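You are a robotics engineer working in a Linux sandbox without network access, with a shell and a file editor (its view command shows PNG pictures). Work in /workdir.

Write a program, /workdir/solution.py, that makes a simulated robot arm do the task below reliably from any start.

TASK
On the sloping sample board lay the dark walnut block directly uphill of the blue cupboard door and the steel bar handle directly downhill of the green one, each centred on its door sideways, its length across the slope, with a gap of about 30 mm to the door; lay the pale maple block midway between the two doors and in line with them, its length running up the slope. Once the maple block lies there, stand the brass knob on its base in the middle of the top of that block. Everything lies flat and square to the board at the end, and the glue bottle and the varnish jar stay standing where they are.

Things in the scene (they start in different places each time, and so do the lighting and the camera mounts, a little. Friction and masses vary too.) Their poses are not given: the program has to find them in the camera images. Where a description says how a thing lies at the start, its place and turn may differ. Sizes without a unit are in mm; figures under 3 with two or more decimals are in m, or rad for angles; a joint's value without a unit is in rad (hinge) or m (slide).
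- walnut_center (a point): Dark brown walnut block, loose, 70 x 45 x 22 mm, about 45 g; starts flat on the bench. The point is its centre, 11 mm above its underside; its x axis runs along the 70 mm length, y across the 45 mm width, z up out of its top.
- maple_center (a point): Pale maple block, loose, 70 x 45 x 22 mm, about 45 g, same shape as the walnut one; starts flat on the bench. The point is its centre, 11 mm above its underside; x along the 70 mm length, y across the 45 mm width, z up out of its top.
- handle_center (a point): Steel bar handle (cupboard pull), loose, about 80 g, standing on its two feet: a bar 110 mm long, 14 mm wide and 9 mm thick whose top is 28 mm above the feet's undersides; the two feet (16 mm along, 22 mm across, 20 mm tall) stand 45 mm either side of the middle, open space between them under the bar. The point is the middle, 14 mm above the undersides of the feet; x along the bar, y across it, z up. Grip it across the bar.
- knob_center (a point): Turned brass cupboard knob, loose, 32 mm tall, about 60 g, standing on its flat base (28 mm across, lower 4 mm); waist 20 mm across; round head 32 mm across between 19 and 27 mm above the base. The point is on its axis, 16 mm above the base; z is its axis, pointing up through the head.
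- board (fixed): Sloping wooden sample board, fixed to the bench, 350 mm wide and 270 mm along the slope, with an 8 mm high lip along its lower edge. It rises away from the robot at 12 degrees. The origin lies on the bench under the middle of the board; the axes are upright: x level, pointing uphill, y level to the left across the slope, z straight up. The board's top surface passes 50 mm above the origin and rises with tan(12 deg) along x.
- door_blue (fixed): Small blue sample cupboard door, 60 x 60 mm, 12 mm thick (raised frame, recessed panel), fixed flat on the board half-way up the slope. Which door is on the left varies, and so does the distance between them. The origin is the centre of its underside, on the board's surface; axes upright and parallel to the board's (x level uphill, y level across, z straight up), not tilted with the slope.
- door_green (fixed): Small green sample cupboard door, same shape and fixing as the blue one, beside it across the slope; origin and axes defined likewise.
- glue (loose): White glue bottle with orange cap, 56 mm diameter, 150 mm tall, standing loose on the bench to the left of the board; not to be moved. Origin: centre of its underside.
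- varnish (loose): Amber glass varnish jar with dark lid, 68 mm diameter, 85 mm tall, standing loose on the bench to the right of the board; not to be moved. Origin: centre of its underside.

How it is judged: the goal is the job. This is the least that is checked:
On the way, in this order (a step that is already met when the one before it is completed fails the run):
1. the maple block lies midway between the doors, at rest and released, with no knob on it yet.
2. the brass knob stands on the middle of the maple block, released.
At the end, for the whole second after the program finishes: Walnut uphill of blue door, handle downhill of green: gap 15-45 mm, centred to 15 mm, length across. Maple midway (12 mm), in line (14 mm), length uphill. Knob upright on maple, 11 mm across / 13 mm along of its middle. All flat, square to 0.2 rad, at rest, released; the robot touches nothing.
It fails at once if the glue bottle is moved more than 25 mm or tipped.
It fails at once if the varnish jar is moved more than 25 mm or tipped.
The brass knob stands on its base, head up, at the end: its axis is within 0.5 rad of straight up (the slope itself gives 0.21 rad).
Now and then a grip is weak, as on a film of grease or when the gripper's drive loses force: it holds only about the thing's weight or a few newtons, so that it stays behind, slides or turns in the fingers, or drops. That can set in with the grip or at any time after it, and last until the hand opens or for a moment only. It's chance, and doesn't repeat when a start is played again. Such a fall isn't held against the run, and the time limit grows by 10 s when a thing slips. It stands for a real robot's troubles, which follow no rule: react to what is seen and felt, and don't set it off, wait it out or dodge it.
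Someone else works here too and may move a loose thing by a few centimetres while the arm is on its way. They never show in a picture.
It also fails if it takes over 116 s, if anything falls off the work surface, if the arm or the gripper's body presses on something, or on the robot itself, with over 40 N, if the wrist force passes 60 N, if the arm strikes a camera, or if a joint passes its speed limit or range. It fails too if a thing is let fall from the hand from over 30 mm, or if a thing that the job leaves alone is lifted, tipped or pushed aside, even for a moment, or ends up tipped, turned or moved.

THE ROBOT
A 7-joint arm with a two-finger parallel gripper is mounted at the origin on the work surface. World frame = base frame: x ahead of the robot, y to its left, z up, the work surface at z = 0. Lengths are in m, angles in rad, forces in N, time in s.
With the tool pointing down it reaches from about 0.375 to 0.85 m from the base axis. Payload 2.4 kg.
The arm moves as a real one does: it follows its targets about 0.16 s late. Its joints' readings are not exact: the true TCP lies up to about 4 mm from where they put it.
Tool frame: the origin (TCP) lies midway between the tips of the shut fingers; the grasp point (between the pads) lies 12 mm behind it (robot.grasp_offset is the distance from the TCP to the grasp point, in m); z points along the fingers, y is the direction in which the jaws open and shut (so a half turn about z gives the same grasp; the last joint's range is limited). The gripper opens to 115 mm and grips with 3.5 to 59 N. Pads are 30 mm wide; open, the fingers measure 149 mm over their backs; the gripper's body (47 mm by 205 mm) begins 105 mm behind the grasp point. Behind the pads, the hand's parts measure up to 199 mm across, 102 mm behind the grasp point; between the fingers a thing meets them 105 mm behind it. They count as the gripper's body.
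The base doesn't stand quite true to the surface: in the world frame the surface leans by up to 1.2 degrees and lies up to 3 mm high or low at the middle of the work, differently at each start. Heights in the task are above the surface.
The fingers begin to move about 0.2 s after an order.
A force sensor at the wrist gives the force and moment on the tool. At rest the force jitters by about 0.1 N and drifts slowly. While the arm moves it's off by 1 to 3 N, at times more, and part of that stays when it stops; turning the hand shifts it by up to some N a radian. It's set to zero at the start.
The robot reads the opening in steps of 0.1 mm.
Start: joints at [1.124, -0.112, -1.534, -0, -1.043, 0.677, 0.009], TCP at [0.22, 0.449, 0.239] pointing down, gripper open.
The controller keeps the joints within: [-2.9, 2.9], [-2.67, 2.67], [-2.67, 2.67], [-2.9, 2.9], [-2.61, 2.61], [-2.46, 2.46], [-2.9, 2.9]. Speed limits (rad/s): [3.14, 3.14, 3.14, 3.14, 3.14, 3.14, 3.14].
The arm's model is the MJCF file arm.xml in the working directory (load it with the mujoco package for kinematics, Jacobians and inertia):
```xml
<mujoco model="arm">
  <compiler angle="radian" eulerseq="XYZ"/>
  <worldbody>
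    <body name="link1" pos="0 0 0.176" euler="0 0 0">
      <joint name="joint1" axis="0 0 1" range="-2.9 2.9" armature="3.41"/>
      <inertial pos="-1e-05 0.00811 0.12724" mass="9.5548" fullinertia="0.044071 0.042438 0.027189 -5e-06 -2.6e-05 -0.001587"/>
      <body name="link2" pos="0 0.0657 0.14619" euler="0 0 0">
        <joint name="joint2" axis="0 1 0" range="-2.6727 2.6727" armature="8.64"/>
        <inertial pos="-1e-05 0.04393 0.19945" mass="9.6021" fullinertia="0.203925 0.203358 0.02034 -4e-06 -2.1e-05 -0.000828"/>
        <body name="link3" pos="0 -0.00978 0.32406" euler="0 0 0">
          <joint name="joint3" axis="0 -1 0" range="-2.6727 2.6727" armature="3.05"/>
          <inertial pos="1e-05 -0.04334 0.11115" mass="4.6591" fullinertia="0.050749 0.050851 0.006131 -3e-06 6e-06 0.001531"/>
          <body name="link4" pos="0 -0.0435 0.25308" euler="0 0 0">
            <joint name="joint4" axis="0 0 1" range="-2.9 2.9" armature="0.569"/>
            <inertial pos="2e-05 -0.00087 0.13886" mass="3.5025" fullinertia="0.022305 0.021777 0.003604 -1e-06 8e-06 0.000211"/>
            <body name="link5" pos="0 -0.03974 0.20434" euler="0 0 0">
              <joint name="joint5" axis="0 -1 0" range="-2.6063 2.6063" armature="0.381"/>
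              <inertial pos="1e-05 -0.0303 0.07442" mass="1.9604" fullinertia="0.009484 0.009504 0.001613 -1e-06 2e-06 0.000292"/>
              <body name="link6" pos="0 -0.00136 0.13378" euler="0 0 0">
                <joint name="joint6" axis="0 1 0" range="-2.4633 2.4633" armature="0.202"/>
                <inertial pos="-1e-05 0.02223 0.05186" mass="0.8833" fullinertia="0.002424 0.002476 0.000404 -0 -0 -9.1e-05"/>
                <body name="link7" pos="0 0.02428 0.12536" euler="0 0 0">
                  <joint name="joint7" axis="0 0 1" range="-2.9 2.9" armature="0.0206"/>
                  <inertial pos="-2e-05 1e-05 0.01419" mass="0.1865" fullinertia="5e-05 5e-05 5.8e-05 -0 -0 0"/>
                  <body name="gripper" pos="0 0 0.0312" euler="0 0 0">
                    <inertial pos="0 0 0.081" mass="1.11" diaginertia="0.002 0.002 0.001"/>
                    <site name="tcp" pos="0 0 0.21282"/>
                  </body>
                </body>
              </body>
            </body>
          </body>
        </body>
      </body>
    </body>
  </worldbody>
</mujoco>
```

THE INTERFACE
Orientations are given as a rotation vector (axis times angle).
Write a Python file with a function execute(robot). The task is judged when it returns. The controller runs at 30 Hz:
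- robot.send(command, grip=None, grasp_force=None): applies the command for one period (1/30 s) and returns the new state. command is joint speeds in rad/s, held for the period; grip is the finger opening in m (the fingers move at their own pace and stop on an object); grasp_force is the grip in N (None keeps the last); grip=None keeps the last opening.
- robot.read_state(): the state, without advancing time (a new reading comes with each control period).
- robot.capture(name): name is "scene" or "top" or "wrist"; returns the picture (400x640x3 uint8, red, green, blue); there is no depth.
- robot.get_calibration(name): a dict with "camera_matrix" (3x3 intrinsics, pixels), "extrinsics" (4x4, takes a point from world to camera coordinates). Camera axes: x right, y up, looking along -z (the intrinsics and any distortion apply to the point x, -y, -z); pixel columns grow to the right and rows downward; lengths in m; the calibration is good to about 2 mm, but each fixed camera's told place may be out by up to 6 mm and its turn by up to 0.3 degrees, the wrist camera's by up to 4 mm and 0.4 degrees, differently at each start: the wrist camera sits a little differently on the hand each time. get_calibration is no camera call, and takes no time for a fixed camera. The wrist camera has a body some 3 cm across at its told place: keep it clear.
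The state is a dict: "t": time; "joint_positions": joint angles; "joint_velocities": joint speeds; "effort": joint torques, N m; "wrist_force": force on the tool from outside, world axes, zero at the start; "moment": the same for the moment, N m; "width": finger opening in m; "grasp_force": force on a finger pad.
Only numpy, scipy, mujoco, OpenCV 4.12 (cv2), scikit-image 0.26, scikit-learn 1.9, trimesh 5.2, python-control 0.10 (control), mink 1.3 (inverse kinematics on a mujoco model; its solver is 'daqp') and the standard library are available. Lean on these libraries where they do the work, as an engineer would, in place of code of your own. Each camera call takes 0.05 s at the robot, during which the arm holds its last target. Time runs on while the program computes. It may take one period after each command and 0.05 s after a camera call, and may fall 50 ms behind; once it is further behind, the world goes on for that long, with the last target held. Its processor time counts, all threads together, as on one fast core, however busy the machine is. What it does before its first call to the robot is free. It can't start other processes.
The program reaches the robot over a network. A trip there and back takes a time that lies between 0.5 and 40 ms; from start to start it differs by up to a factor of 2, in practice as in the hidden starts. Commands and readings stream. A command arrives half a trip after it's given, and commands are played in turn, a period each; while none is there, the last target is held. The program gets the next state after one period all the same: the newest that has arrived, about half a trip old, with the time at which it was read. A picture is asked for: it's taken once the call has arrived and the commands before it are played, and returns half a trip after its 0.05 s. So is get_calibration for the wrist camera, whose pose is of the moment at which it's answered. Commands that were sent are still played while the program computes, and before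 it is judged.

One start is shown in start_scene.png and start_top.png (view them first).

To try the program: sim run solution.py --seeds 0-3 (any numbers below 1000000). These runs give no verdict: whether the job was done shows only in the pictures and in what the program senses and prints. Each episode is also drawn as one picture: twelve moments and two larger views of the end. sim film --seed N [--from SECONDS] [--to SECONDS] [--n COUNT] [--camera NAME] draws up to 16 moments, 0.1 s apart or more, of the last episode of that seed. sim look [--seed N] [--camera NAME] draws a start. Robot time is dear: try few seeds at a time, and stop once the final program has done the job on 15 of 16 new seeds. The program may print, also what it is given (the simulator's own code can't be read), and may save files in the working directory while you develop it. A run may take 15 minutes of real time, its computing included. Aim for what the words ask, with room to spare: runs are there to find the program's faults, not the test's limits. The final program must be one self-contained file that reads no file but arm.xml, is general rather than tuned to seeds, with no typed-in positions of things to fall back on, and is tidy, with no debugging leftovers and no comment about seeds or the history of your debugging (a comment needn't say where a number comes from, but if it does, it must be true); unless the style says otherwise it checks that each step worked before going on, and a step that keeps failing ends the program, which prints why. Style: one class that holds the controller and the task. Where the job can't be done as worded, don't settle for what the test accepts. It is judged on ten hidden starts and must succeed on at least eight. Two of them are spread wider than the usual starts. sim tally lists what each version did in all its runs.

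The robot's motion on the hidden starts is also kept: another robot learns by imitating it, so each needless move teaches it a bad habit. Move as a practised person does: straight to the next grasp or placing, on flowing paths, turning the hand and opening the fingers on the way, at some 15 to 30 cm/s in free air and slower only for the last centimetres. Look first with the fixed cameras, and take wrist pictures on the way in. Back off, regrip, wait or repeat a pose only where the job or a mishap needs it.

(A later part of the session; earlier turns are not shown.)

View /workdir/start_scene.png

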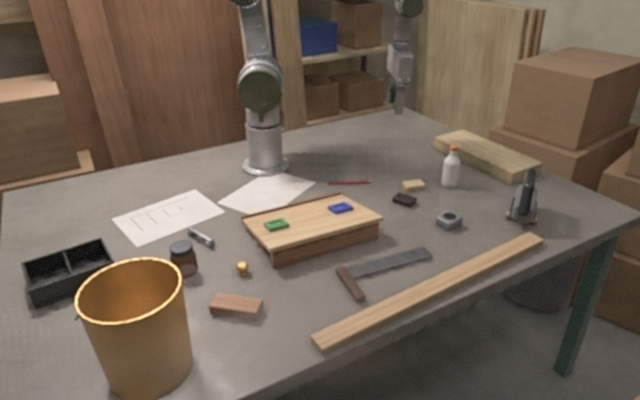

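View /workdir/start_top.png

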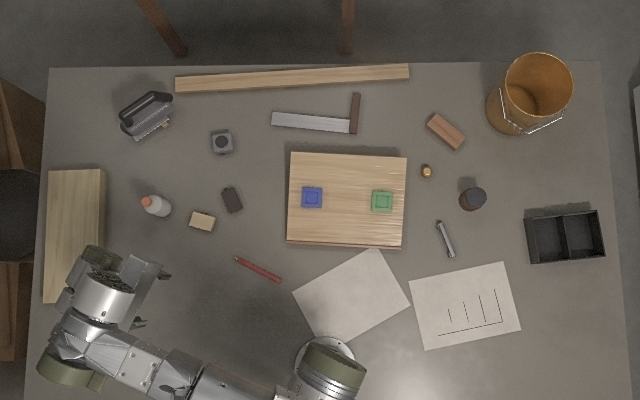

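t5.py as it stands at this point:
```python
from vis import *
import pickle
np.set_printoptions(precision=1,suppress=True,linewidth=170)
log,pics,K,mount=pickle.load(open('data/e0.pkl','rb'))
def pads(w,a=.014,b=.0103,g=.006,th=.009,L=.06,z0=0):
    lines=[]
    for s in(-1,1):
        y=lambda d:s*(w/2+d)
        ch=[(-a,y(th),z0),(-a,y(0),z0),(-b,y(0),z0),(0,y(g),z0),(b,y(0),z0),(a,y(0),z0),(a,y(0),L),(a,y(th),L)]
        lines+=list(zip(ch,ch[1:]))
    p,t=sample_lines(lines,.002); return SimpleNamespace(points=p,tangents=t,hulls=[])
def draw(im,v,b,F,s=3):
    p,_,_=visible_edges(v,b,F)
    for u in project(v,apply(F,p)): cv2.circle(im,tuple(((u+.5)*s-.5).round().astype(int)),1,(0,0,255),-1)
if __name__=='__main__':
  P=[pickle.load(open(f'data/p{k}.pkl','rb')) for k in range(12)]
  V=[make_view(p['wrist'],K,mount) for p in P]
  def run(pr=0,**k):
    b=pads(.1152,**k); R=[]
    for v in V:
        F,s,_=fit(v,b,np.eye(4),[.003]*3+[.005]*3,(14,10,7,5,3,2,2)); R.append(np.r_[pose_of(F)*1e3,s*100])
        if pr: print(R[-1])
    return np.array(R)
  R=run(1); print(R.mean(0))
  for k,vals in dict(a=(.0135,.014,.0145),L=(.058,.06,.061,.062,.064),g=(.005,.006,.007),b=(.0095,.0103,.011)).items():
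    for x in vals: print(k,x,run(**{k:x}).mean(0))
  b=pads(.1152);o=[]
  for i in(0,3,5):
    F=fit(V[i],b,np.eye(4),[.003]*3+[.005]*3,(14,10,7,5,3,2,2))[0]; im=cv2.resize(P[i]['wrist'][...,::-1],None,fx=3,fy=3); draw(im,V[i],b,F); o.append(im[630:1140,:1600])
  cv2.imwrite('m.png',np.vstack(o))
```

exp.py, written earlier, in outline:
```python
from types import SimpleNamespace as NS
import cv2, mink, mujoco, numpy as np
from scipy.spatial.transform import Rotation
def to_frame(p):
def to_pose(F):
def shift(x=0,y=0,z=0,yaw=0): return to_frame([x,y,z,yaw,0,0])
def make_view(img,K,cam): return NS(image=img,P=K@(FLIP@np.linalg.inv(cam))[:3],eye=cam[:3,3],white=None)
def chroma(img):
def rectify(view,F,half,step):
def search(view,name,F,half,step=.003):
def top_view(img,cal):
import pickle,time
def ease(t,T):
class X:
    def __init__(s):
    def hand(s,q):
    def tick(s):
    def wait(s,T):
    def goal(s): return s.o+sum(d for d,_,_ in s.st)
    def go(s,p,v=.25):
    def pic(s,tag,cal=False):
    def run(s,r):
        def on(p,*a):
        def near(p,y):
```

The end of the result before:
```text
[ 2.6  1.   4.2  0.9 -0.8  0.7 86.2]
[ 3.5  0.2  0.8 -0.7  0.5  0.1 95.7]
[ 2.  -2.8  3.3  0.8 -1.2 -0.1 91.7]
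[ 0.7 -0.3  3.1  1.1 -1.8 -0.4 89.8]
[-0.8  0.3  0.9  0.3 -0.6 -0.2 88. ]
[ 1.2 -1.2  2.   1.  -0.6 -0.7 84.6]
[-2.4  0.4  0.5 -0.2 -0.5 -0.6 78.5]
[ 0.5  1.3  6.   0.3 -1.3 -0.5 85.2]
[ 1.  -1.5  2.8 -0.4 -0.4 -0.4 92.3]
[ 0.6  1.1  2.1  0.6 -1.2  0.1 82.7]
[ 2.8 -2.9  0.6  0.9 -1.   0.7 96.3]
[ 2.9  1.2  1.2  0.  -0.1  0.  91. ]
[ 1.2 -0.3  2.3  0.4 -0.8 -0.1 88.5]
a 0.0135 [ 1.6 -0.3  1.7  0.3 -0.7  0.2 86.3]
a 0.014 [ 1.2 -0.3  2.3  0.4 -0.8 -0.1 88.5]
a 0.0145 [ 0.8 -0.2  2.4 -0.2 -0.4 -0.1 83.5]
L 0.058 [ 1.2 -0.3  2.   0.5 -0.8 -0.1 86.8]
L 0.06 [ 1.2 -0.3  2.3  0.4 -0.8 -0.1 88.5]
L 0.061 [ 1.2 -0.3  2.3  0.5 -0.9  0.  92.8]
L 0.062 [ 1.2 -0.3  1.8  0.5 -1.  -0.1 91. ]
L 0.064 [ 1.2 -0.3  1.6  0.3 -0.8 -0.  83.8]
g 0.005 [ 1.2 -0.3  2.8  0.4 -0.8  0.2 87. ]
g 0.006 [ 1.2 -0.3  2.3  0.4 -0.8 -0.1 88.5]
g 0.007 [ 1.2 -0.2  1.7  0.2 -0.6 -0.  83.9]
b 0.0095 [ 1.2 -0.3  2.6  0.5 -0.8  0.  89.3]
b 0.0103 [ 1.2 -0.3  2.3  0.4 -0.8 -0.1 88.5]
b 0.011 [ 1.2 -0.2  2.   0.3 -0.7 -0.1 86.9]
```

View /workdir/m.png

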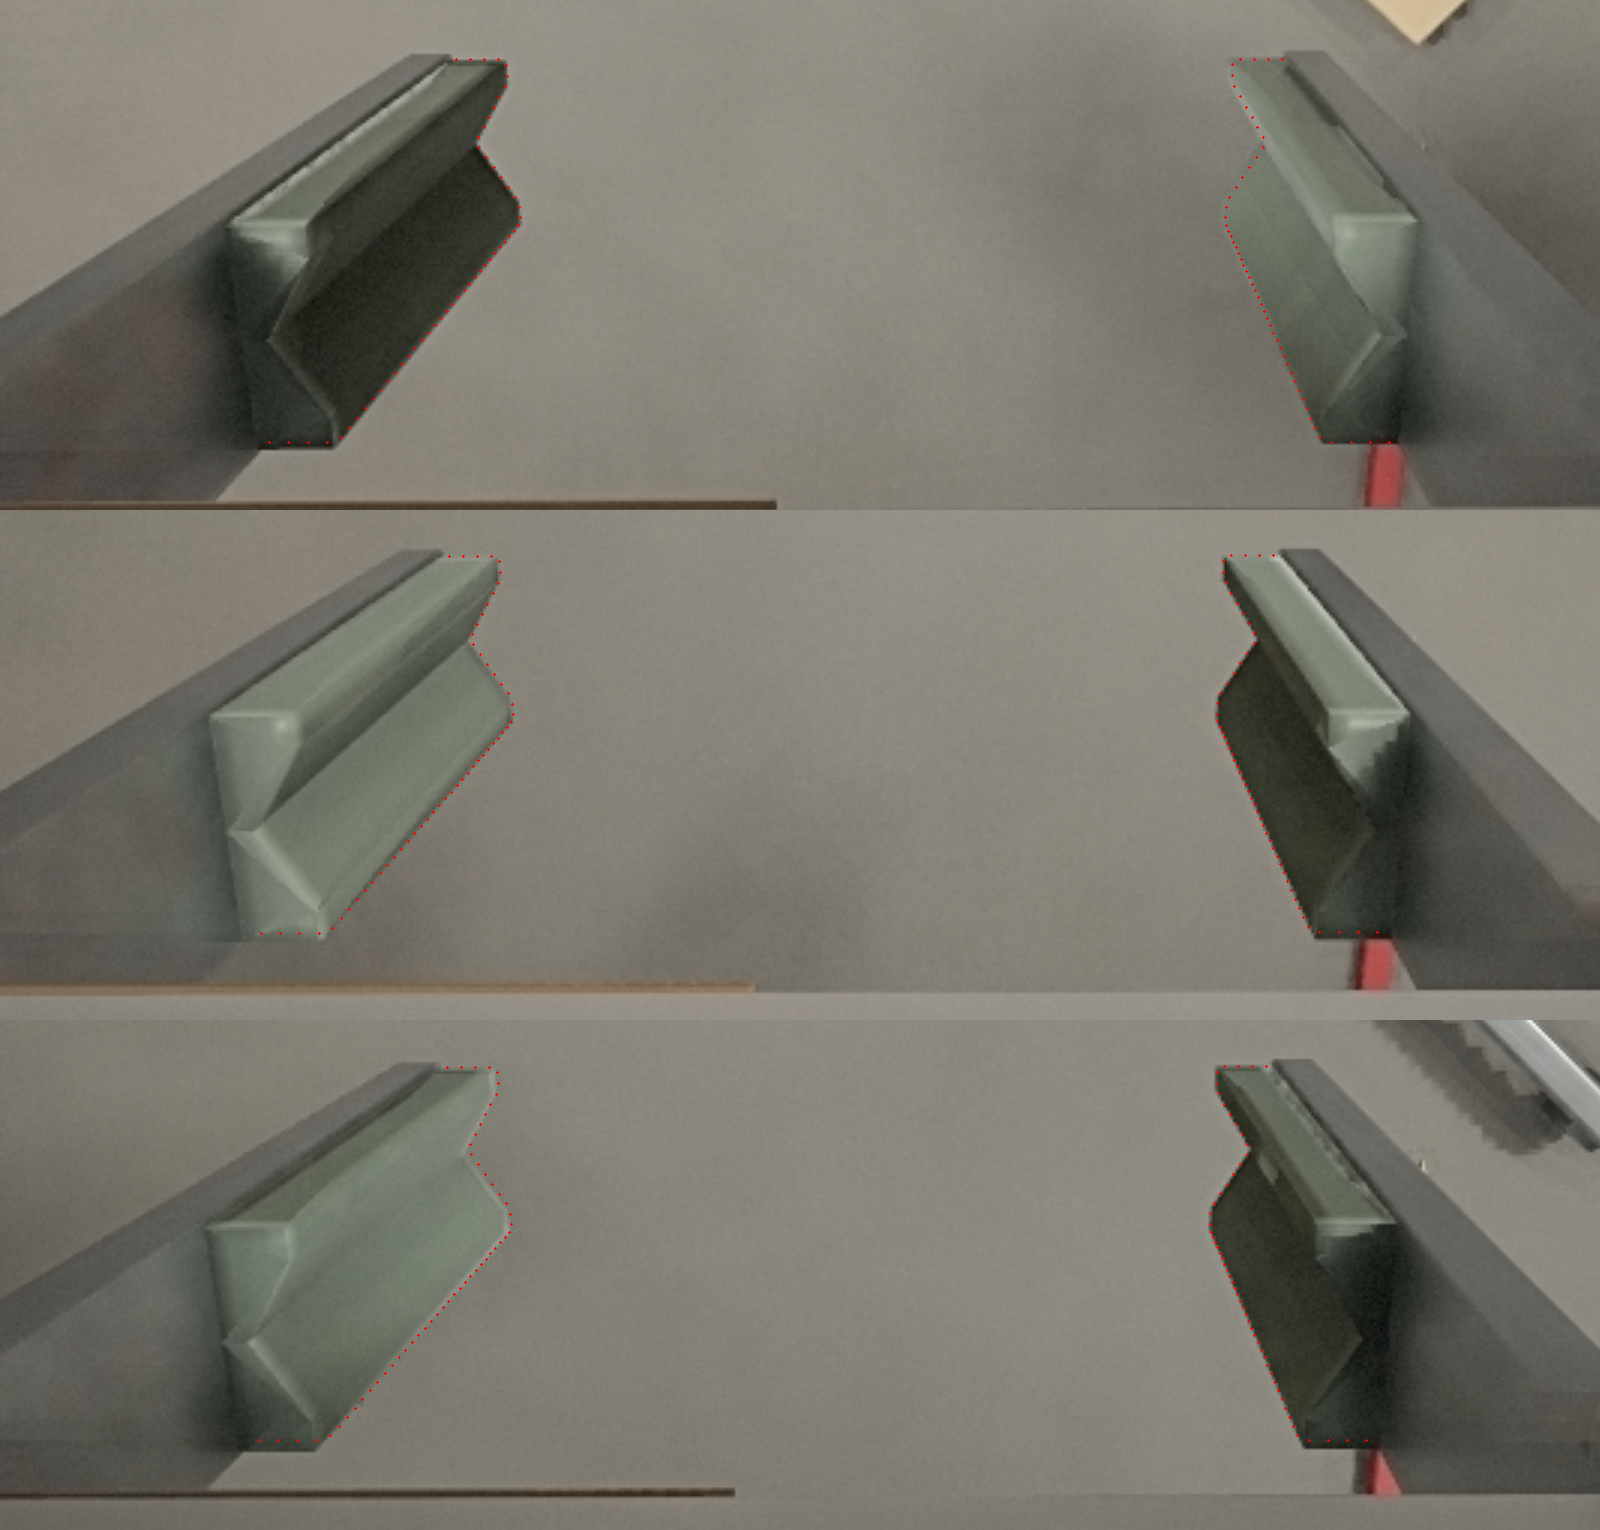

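```bash
cd /workdir; cat > t6.py <<'E'
from t5 import *
import exp,time
np.set_printoptions(precision=1,suppress=True,linewidth=170)
x=exp.X()
G={p['tag']:p for p in pics}
F=fit(make_view(G['start']['im'],K,mount),pads(.1152,z0=.002,L=.063),np.eye(4),[.003]*3+[.005]*3,(14,10,7,5,3,2,2))[0]
print(pose_of(F)*1e3); M=np.linalg.inv(F)@mount
def view(p,q=None):
    H=x.hand(p['b']['joint_positions'] if q is None else q)
    return make_view(p['im'],K,H@M,[(H,[box_hull(*b) for b in hand_boxes(p['b']['width'])])]),H
B=dict(walnut=BLOCK,maple=BLOCK,knob=KNOB,handle=HANDLE)
white=np.median(exp.chroma(G['start']['im'][:220:4,::4]).reshape(-1,2),0)
T=np.array([l[0]['t'] for l in log]+[p[k]['t'] for p in pics[:-1] for k in 'bd']);Q=np.array([l[0]['joint_positions'] for l in log]+[p[k]['joint_positions'] for p in pics[:-1] for k in 'bd']);i=np.argsort(T);T=T[i];Q=Q[i]
o=[]
def show(p,v,L):
    im=cv2.resize(p['im'][...,::-1],None,fx=2,fy=2)
    for b,F in L: draw(im,v,b,F,2)
    o.append(im[250:750,350:800])
for n,b in B.items():
    v,H=view(G[n+' 150']); ov=exp.make_view(G[n+' 150']['im'],K,H@M); ov.white=white
    F=exp.search(ov,n,frame(H[0,3],H[1,3]),.07,.002)[0]
    sp=[.01,.01,.01,.01,.01,.1]
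    for t in('150','60','low'):
        v,H=view(G[n+' '+t]); t0=time.time(); F,s,sh=fit(v,b,F,sp); print(n,t,pose_of(F)*1e3,round(s,2),round(sh,2),round(time.time()-t0,4))
        if t=='60': show(G[n+' '+t],v,[(b,F)]); F60=F
    for t in('mov','mov2'):
        p=G[n+' '+t]
        for dt in(-.075,-.05,-.025,0):
            v,H=view(p,np.array([np.interp(p['b']['t']+dt,T,Q[:,j]) for j in range(7)])); F2,s,_=fit(v,b,F60,sp,(14,10,6,4,3,2)); print('    ',t,dt,(pose_of(F2)-pose_of(F60))[:4]*1e3,round(s,2))
    I=np.linalg.inv(H)@F
    for t in('held','up','above','gate'):
        v,H=view(G[n+' '+t]); F,s,sh=fit(v,b,H@I,[.005,.005,.005,.02,.2,.1]); print(n,t,pose_of(np.linalg.inv(H)@F)*1e3,round(s,2),round(sh,2))
        if t in('above','held'): show(G[n+' '+t],v,[(b,F)])
    v,H=view(G[n+' left']); F,s,sh=fit(v,b,F@frame(z=-.015),sp,(10,6,4,3,2));print(n,'left',pose_of(F)*1e3,round(s,2),round(sh,2)); show(G[n+' left'],v,[(b,F)])
    R=F
for d in('blue','green'):
  p=G['maple left'];v,H=view(p); ov=exp.make_view(p['im'],K,H@M); ov.white=white
  F=exp.search(ov,d,H@frame(z=-.085),.17,.002)[0]
  for p in pics[:-1]:
    v,H=view(p); F2,s,sh=fit(v,DOOR,F,sp,(8,6,4,3,2))
    if sh>.5 and 'mov' not in p['tag']: print(d,p['tag'].ljust(13),pose_of(F2)*1e3,round(s,2),round(sh,2))
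cv2.imwrite('m.png',np.vstack([np.hstack(o[i:i+4]) for i in(0,4,8,12)]))
E
python t6.py
```

View /workdir/m.png

```text
[ 2.6  0.9  2.   2.  -1.4  0.5]
walnut 150 [555.4 349.5  -5.3 914.4   0.3   0.5] 0.85 1.0 0.0062
walnut 60 [557.1 349.6  -0.6 934.8   0.1   0.2] 0.86 1.0 0.0056
walnut low [557.2 349.3   0.5 935.8   0.1  -0.5] 0.89 1.0 0.0056
     mov -0.075 [-2.5  2.2  0.5 -7.1] 0.72
     mov -0.05 [ 3.3  0.4 -0.3 -6.4] 0.76
     mov -0.025 [  9.2  -1.3  -1.3 -14.4] 0.75
     mov 0 [  4.2   5.4  -0.6 -12.1] 0.37
     mov2 -0.075 [ -1.    0.   -1.2 -24.1] 0.89
     mov2 -0.05 [ -1.3  -0.1  -4.6 -24.8] 0.89
     mov2 -0.025 [ -1.6  -0.2  -8.  -23.3] 0.88
     mov2 0 [ -1.9  -0.3 -11.3 -23.3] 0.87
walnut held [  12.1   -8.4 -110.5 3094.    -8.   -86.3] 0.22 1.0
walnut up [  10.2   -8.5 -110.8 3115.    -7.6    0. ] 0.19 1.0
walnut above [  10.8   -9.1 -110.2 3121.    -7.3   -2.6] 0.18 1.0
walnut gate [  12.    -9.4 -110.3 3135.    -8.2 -149.9] 0.36 1.0
walnut left [ 663.4  -85.6  -19.8 1398.4 -182.1 -194. ] 0.65 1.0
maple 150 [ 350.3  369.8    2.5 1950.9   -0.1    0.1] 0.98 1.0 0.0055
maple 60 [ 349.6  369.     3.2 1956.6    0.2    0.2] 0.93 1.0 0.0056
maple low [ 349.   368.4    4.7 1955.5   -0.5   -0.2] 0.87 1.0 0.0056
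     mov -0.075 [ 1.2 -2.3 -0.9 31.3] 0.98
     mov -0.05 [ 0.   1.1 -0.4  2.7] 0.96
     mov -0.025 [ -1.1   4.4   0.2 -25.4] 0.96
     mov 0 [ -2.3   7.7   0.8 -53.3] 0.95
     mov2 -0.075 [ 0.6  0.2  3.1 -3.7] 0.99
     mov2 -0.05 [ 0.4  0.5 -0.3 -3.2] 0.99
     mov2 -0.025 [ 0.3  0.9 -3.8 -2.7] 0.97
     mov2 0 [ 0.1  1.2 -7.2 -2.3] 0.96
maple held [   1.7   13.8 -106.6    0.7   13.2 -119.8] 0.45 0.86
maple up [   3.1   12.4 -106.7  -32.1   12.7  -94.6] 0.14 0.86
maple above [   0.1   11.4 -106.8  -16.9   16.3  -12.7] 0.19 0.87
maple gate [   0.1   13.6 -106.7   -4.3   17.6  114.2] 0.39 0.86
maple left [ 598.8   39.9  -33.8 2992.7  -63.7 -336.5] 0.56 1.0
knob 150 [ 575.3 -249.8    3.5    0.1    0.3    0. ] 0.9 1.0 0.0057
knob 60 [ 575.8 -250.1    4.8    1.8    0.6    0.2] 0.83 1.0 0.0055
knob low [ 574.7 -250.1    2.2    1.1    0.8    0.1] 0.89 1.0 0.0056
     mov -0.075 [ 0.8  6.5  1.4 -1.7] 0.79
     mov -0.05 [ 0.9  0.4  2.  -1.4] 0.8
     mov -0.025 [ 0.9 -5.6  2.9 -1.3] 0.81
     mov 0 [  0.7 -11.8   3.7   0.6] 0.81
     mov2 -0.075 [0.1 0.3 2.8 1.9] 0.92
     mov2 -0.05 [0.7 0.  0.7 1.7] 0.95
     mov2 -0.025 [ 1.4 -0.3 -0.9  2.1] 0.93
     mov2 0 [ 1.8 -0.4 -2.9  0.3] 0.93
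knob held [    5.2    -1.7  -108.3 -3140.1    -9.2    -2.7] 0.36 0.99
knob up [    5.4    -2.8  -108.2 -3140.     -8.8   -29.8] 0.1 1.0
knob above [    5.5    -3.2  -108.1 -3140.9    -8.6   -37. ] 0.09 1.0
knob gate [    5.1    -3.6  -108.4 -3140.2    -8.      5.4] 0.22 1.0
knob left [ 598.6   59.6  -15.7 -149.2  -22.7 -233.3] 0.11 1.0
handle 150 [ 428.  -335.9   -6.4  162.4   -0.1   -0.3] 0.6 1.0 0.0087
handle 60 [ 427.  -336.8  -11.5  183.8    0.4   -0.5] 0.59 1.0 0.0074
handle low [ 426.6 -337.5  -10.4  176.9    0.6    0.1] 0.65 1.0 0.0074
     mov -0.075 [ 3.5 -5.2 -0.1 58.9] 0.5
     mov -0.05 [-1.9 -3.2 -0.5 -0.3] 0.68
     mov -0.025 [-4.  -9.2  3.5 24.8] 0.39
     mov 0 [ -8.6 -12.1   2.5  21.9] 0.6
     mov2 -0.075 [ -0.5   1.5   0.  -26.8] 0.55
     mov2 -0.05 [ -0.3   1.1  -2.9 -23.2] 0.56
     mov2 -0.025 [-0.   0.1 -5.7 -2.9] 0.53
     mov2 0 [ -0.    0.5  -8.2 -14.6] 0.55
handle held [  12.5  -10.1 -121.  3129.8  -12.8  -17.5] 0.77 0.65
handle up [   9.7  -10.2 -121.3 3123.2  -15.6   85.7] 0.66 0.68
handle above [    5.9    -6.8  -121.9 -3115.4   -13.8   -14.6] 0.66 0.72
handle gate [    6.     -6.5  -122.1 -3127.8   -14.1   -88.6] 0.44 0.72
handle left [ 545.2  162.7  -59.3 1411.9 -110.3 -198. ] 0.69 1.0
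blue walnut above  [ 555.7  -53.6   52.3 2999.4  -30.9 -224.2] 0.92 0.79
blue walnut gate   [ 555.5  -53.6   52.5 2996.8  -30.  -224.1] 0.94 0.78
blue walnut rel    [ 555.5  -53.3   52.6 3000.3  -30.3 -223.9] 0.91 0.68
blue walnut left   [ 555.5  -53.5   52.6 2999.8  -31.  -224.1] 0.95 0.76
blue maple above   [ 556.2  -51.7   50.5 2998.6  -30.8 -224.2] 0.92 1.0
blue maple gate    [ 555.7  -52.3   50.6 2997.7  -29.4 -223.8] 0.96 1.0
blue maple rel     [ 555.4  -52.6   50.4 3001.2  -28.6 -224.2] 0.99 1.0
blue maple left    [ 555.8  -51.6   50.8 2999.5  -30.7 -224.1] 0.93 1.0
blue knob 150      [ 555.9  -53.5   53.4 2989.2  -29.8 -223.5] 0.99 0.73
blue knob above    [ 556.2  -51.3   50.6 2999.7  -30.7 -224. ] 0.94 1.0
blue knob gate     [ 555.7  -52.1   50.6 3001.3  -30.1 -224.5] 0.98 1.0
blue knob rel      [ 555.7  -52.2   50.7 2997.3  -29.6 -223.9] 0.99 1.0
blue knob left     [ 556.   -51.1   50.9 3000.4  -30.9 -224. ] 0.92 1.0
green handle above  [  588.4   165.1    53.6 -1712.3   -30.2  -224.1] 0.93 0.91
green handle gate   [  588.2   167.7    60.1 -1779.6   -30.6  -223.9] 0.4 0.88
green handle rel    [  596.    163.6    55.7 -1721.6   -29.9  -223.6] 0.66 0.77
green handle left   [  598.3   162.9    53.6 -1745.    -30.4  -223.4] 0.74 0.84
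green maple above   [  589.    161.3    63.2 -1732.3   -29.9  -223.8] 0.59 0.82
green maple gate    [  589.5   155.1    69.3 -1752.9   -29.7  -223.4] 0.63 0.79
green maple rel     [  591.9   160.     59.4 -1824.6   -30.   -223.7] 0.45 0.65
green maple left    [  589.5   160.9    64.  -1726.2   -29.7  -224.1] 0.78 0.73
green knob above    [  591.5   166.5    54.6 -1728.2   -31.1  -224. ] 0.64 0.94
green knob gate     [  589.1   160.1    63.8 -1728.2   -29.3  -223.9] 0.73 0.89
green knob rel      [  589.6   156.2    68.3 -1752.5   -29.1  -223.7] 0.61 0.76
green knob left     [  591.6   166.9    54.2 -1732.2   -31.   -224. ] 0.64 0.85
```

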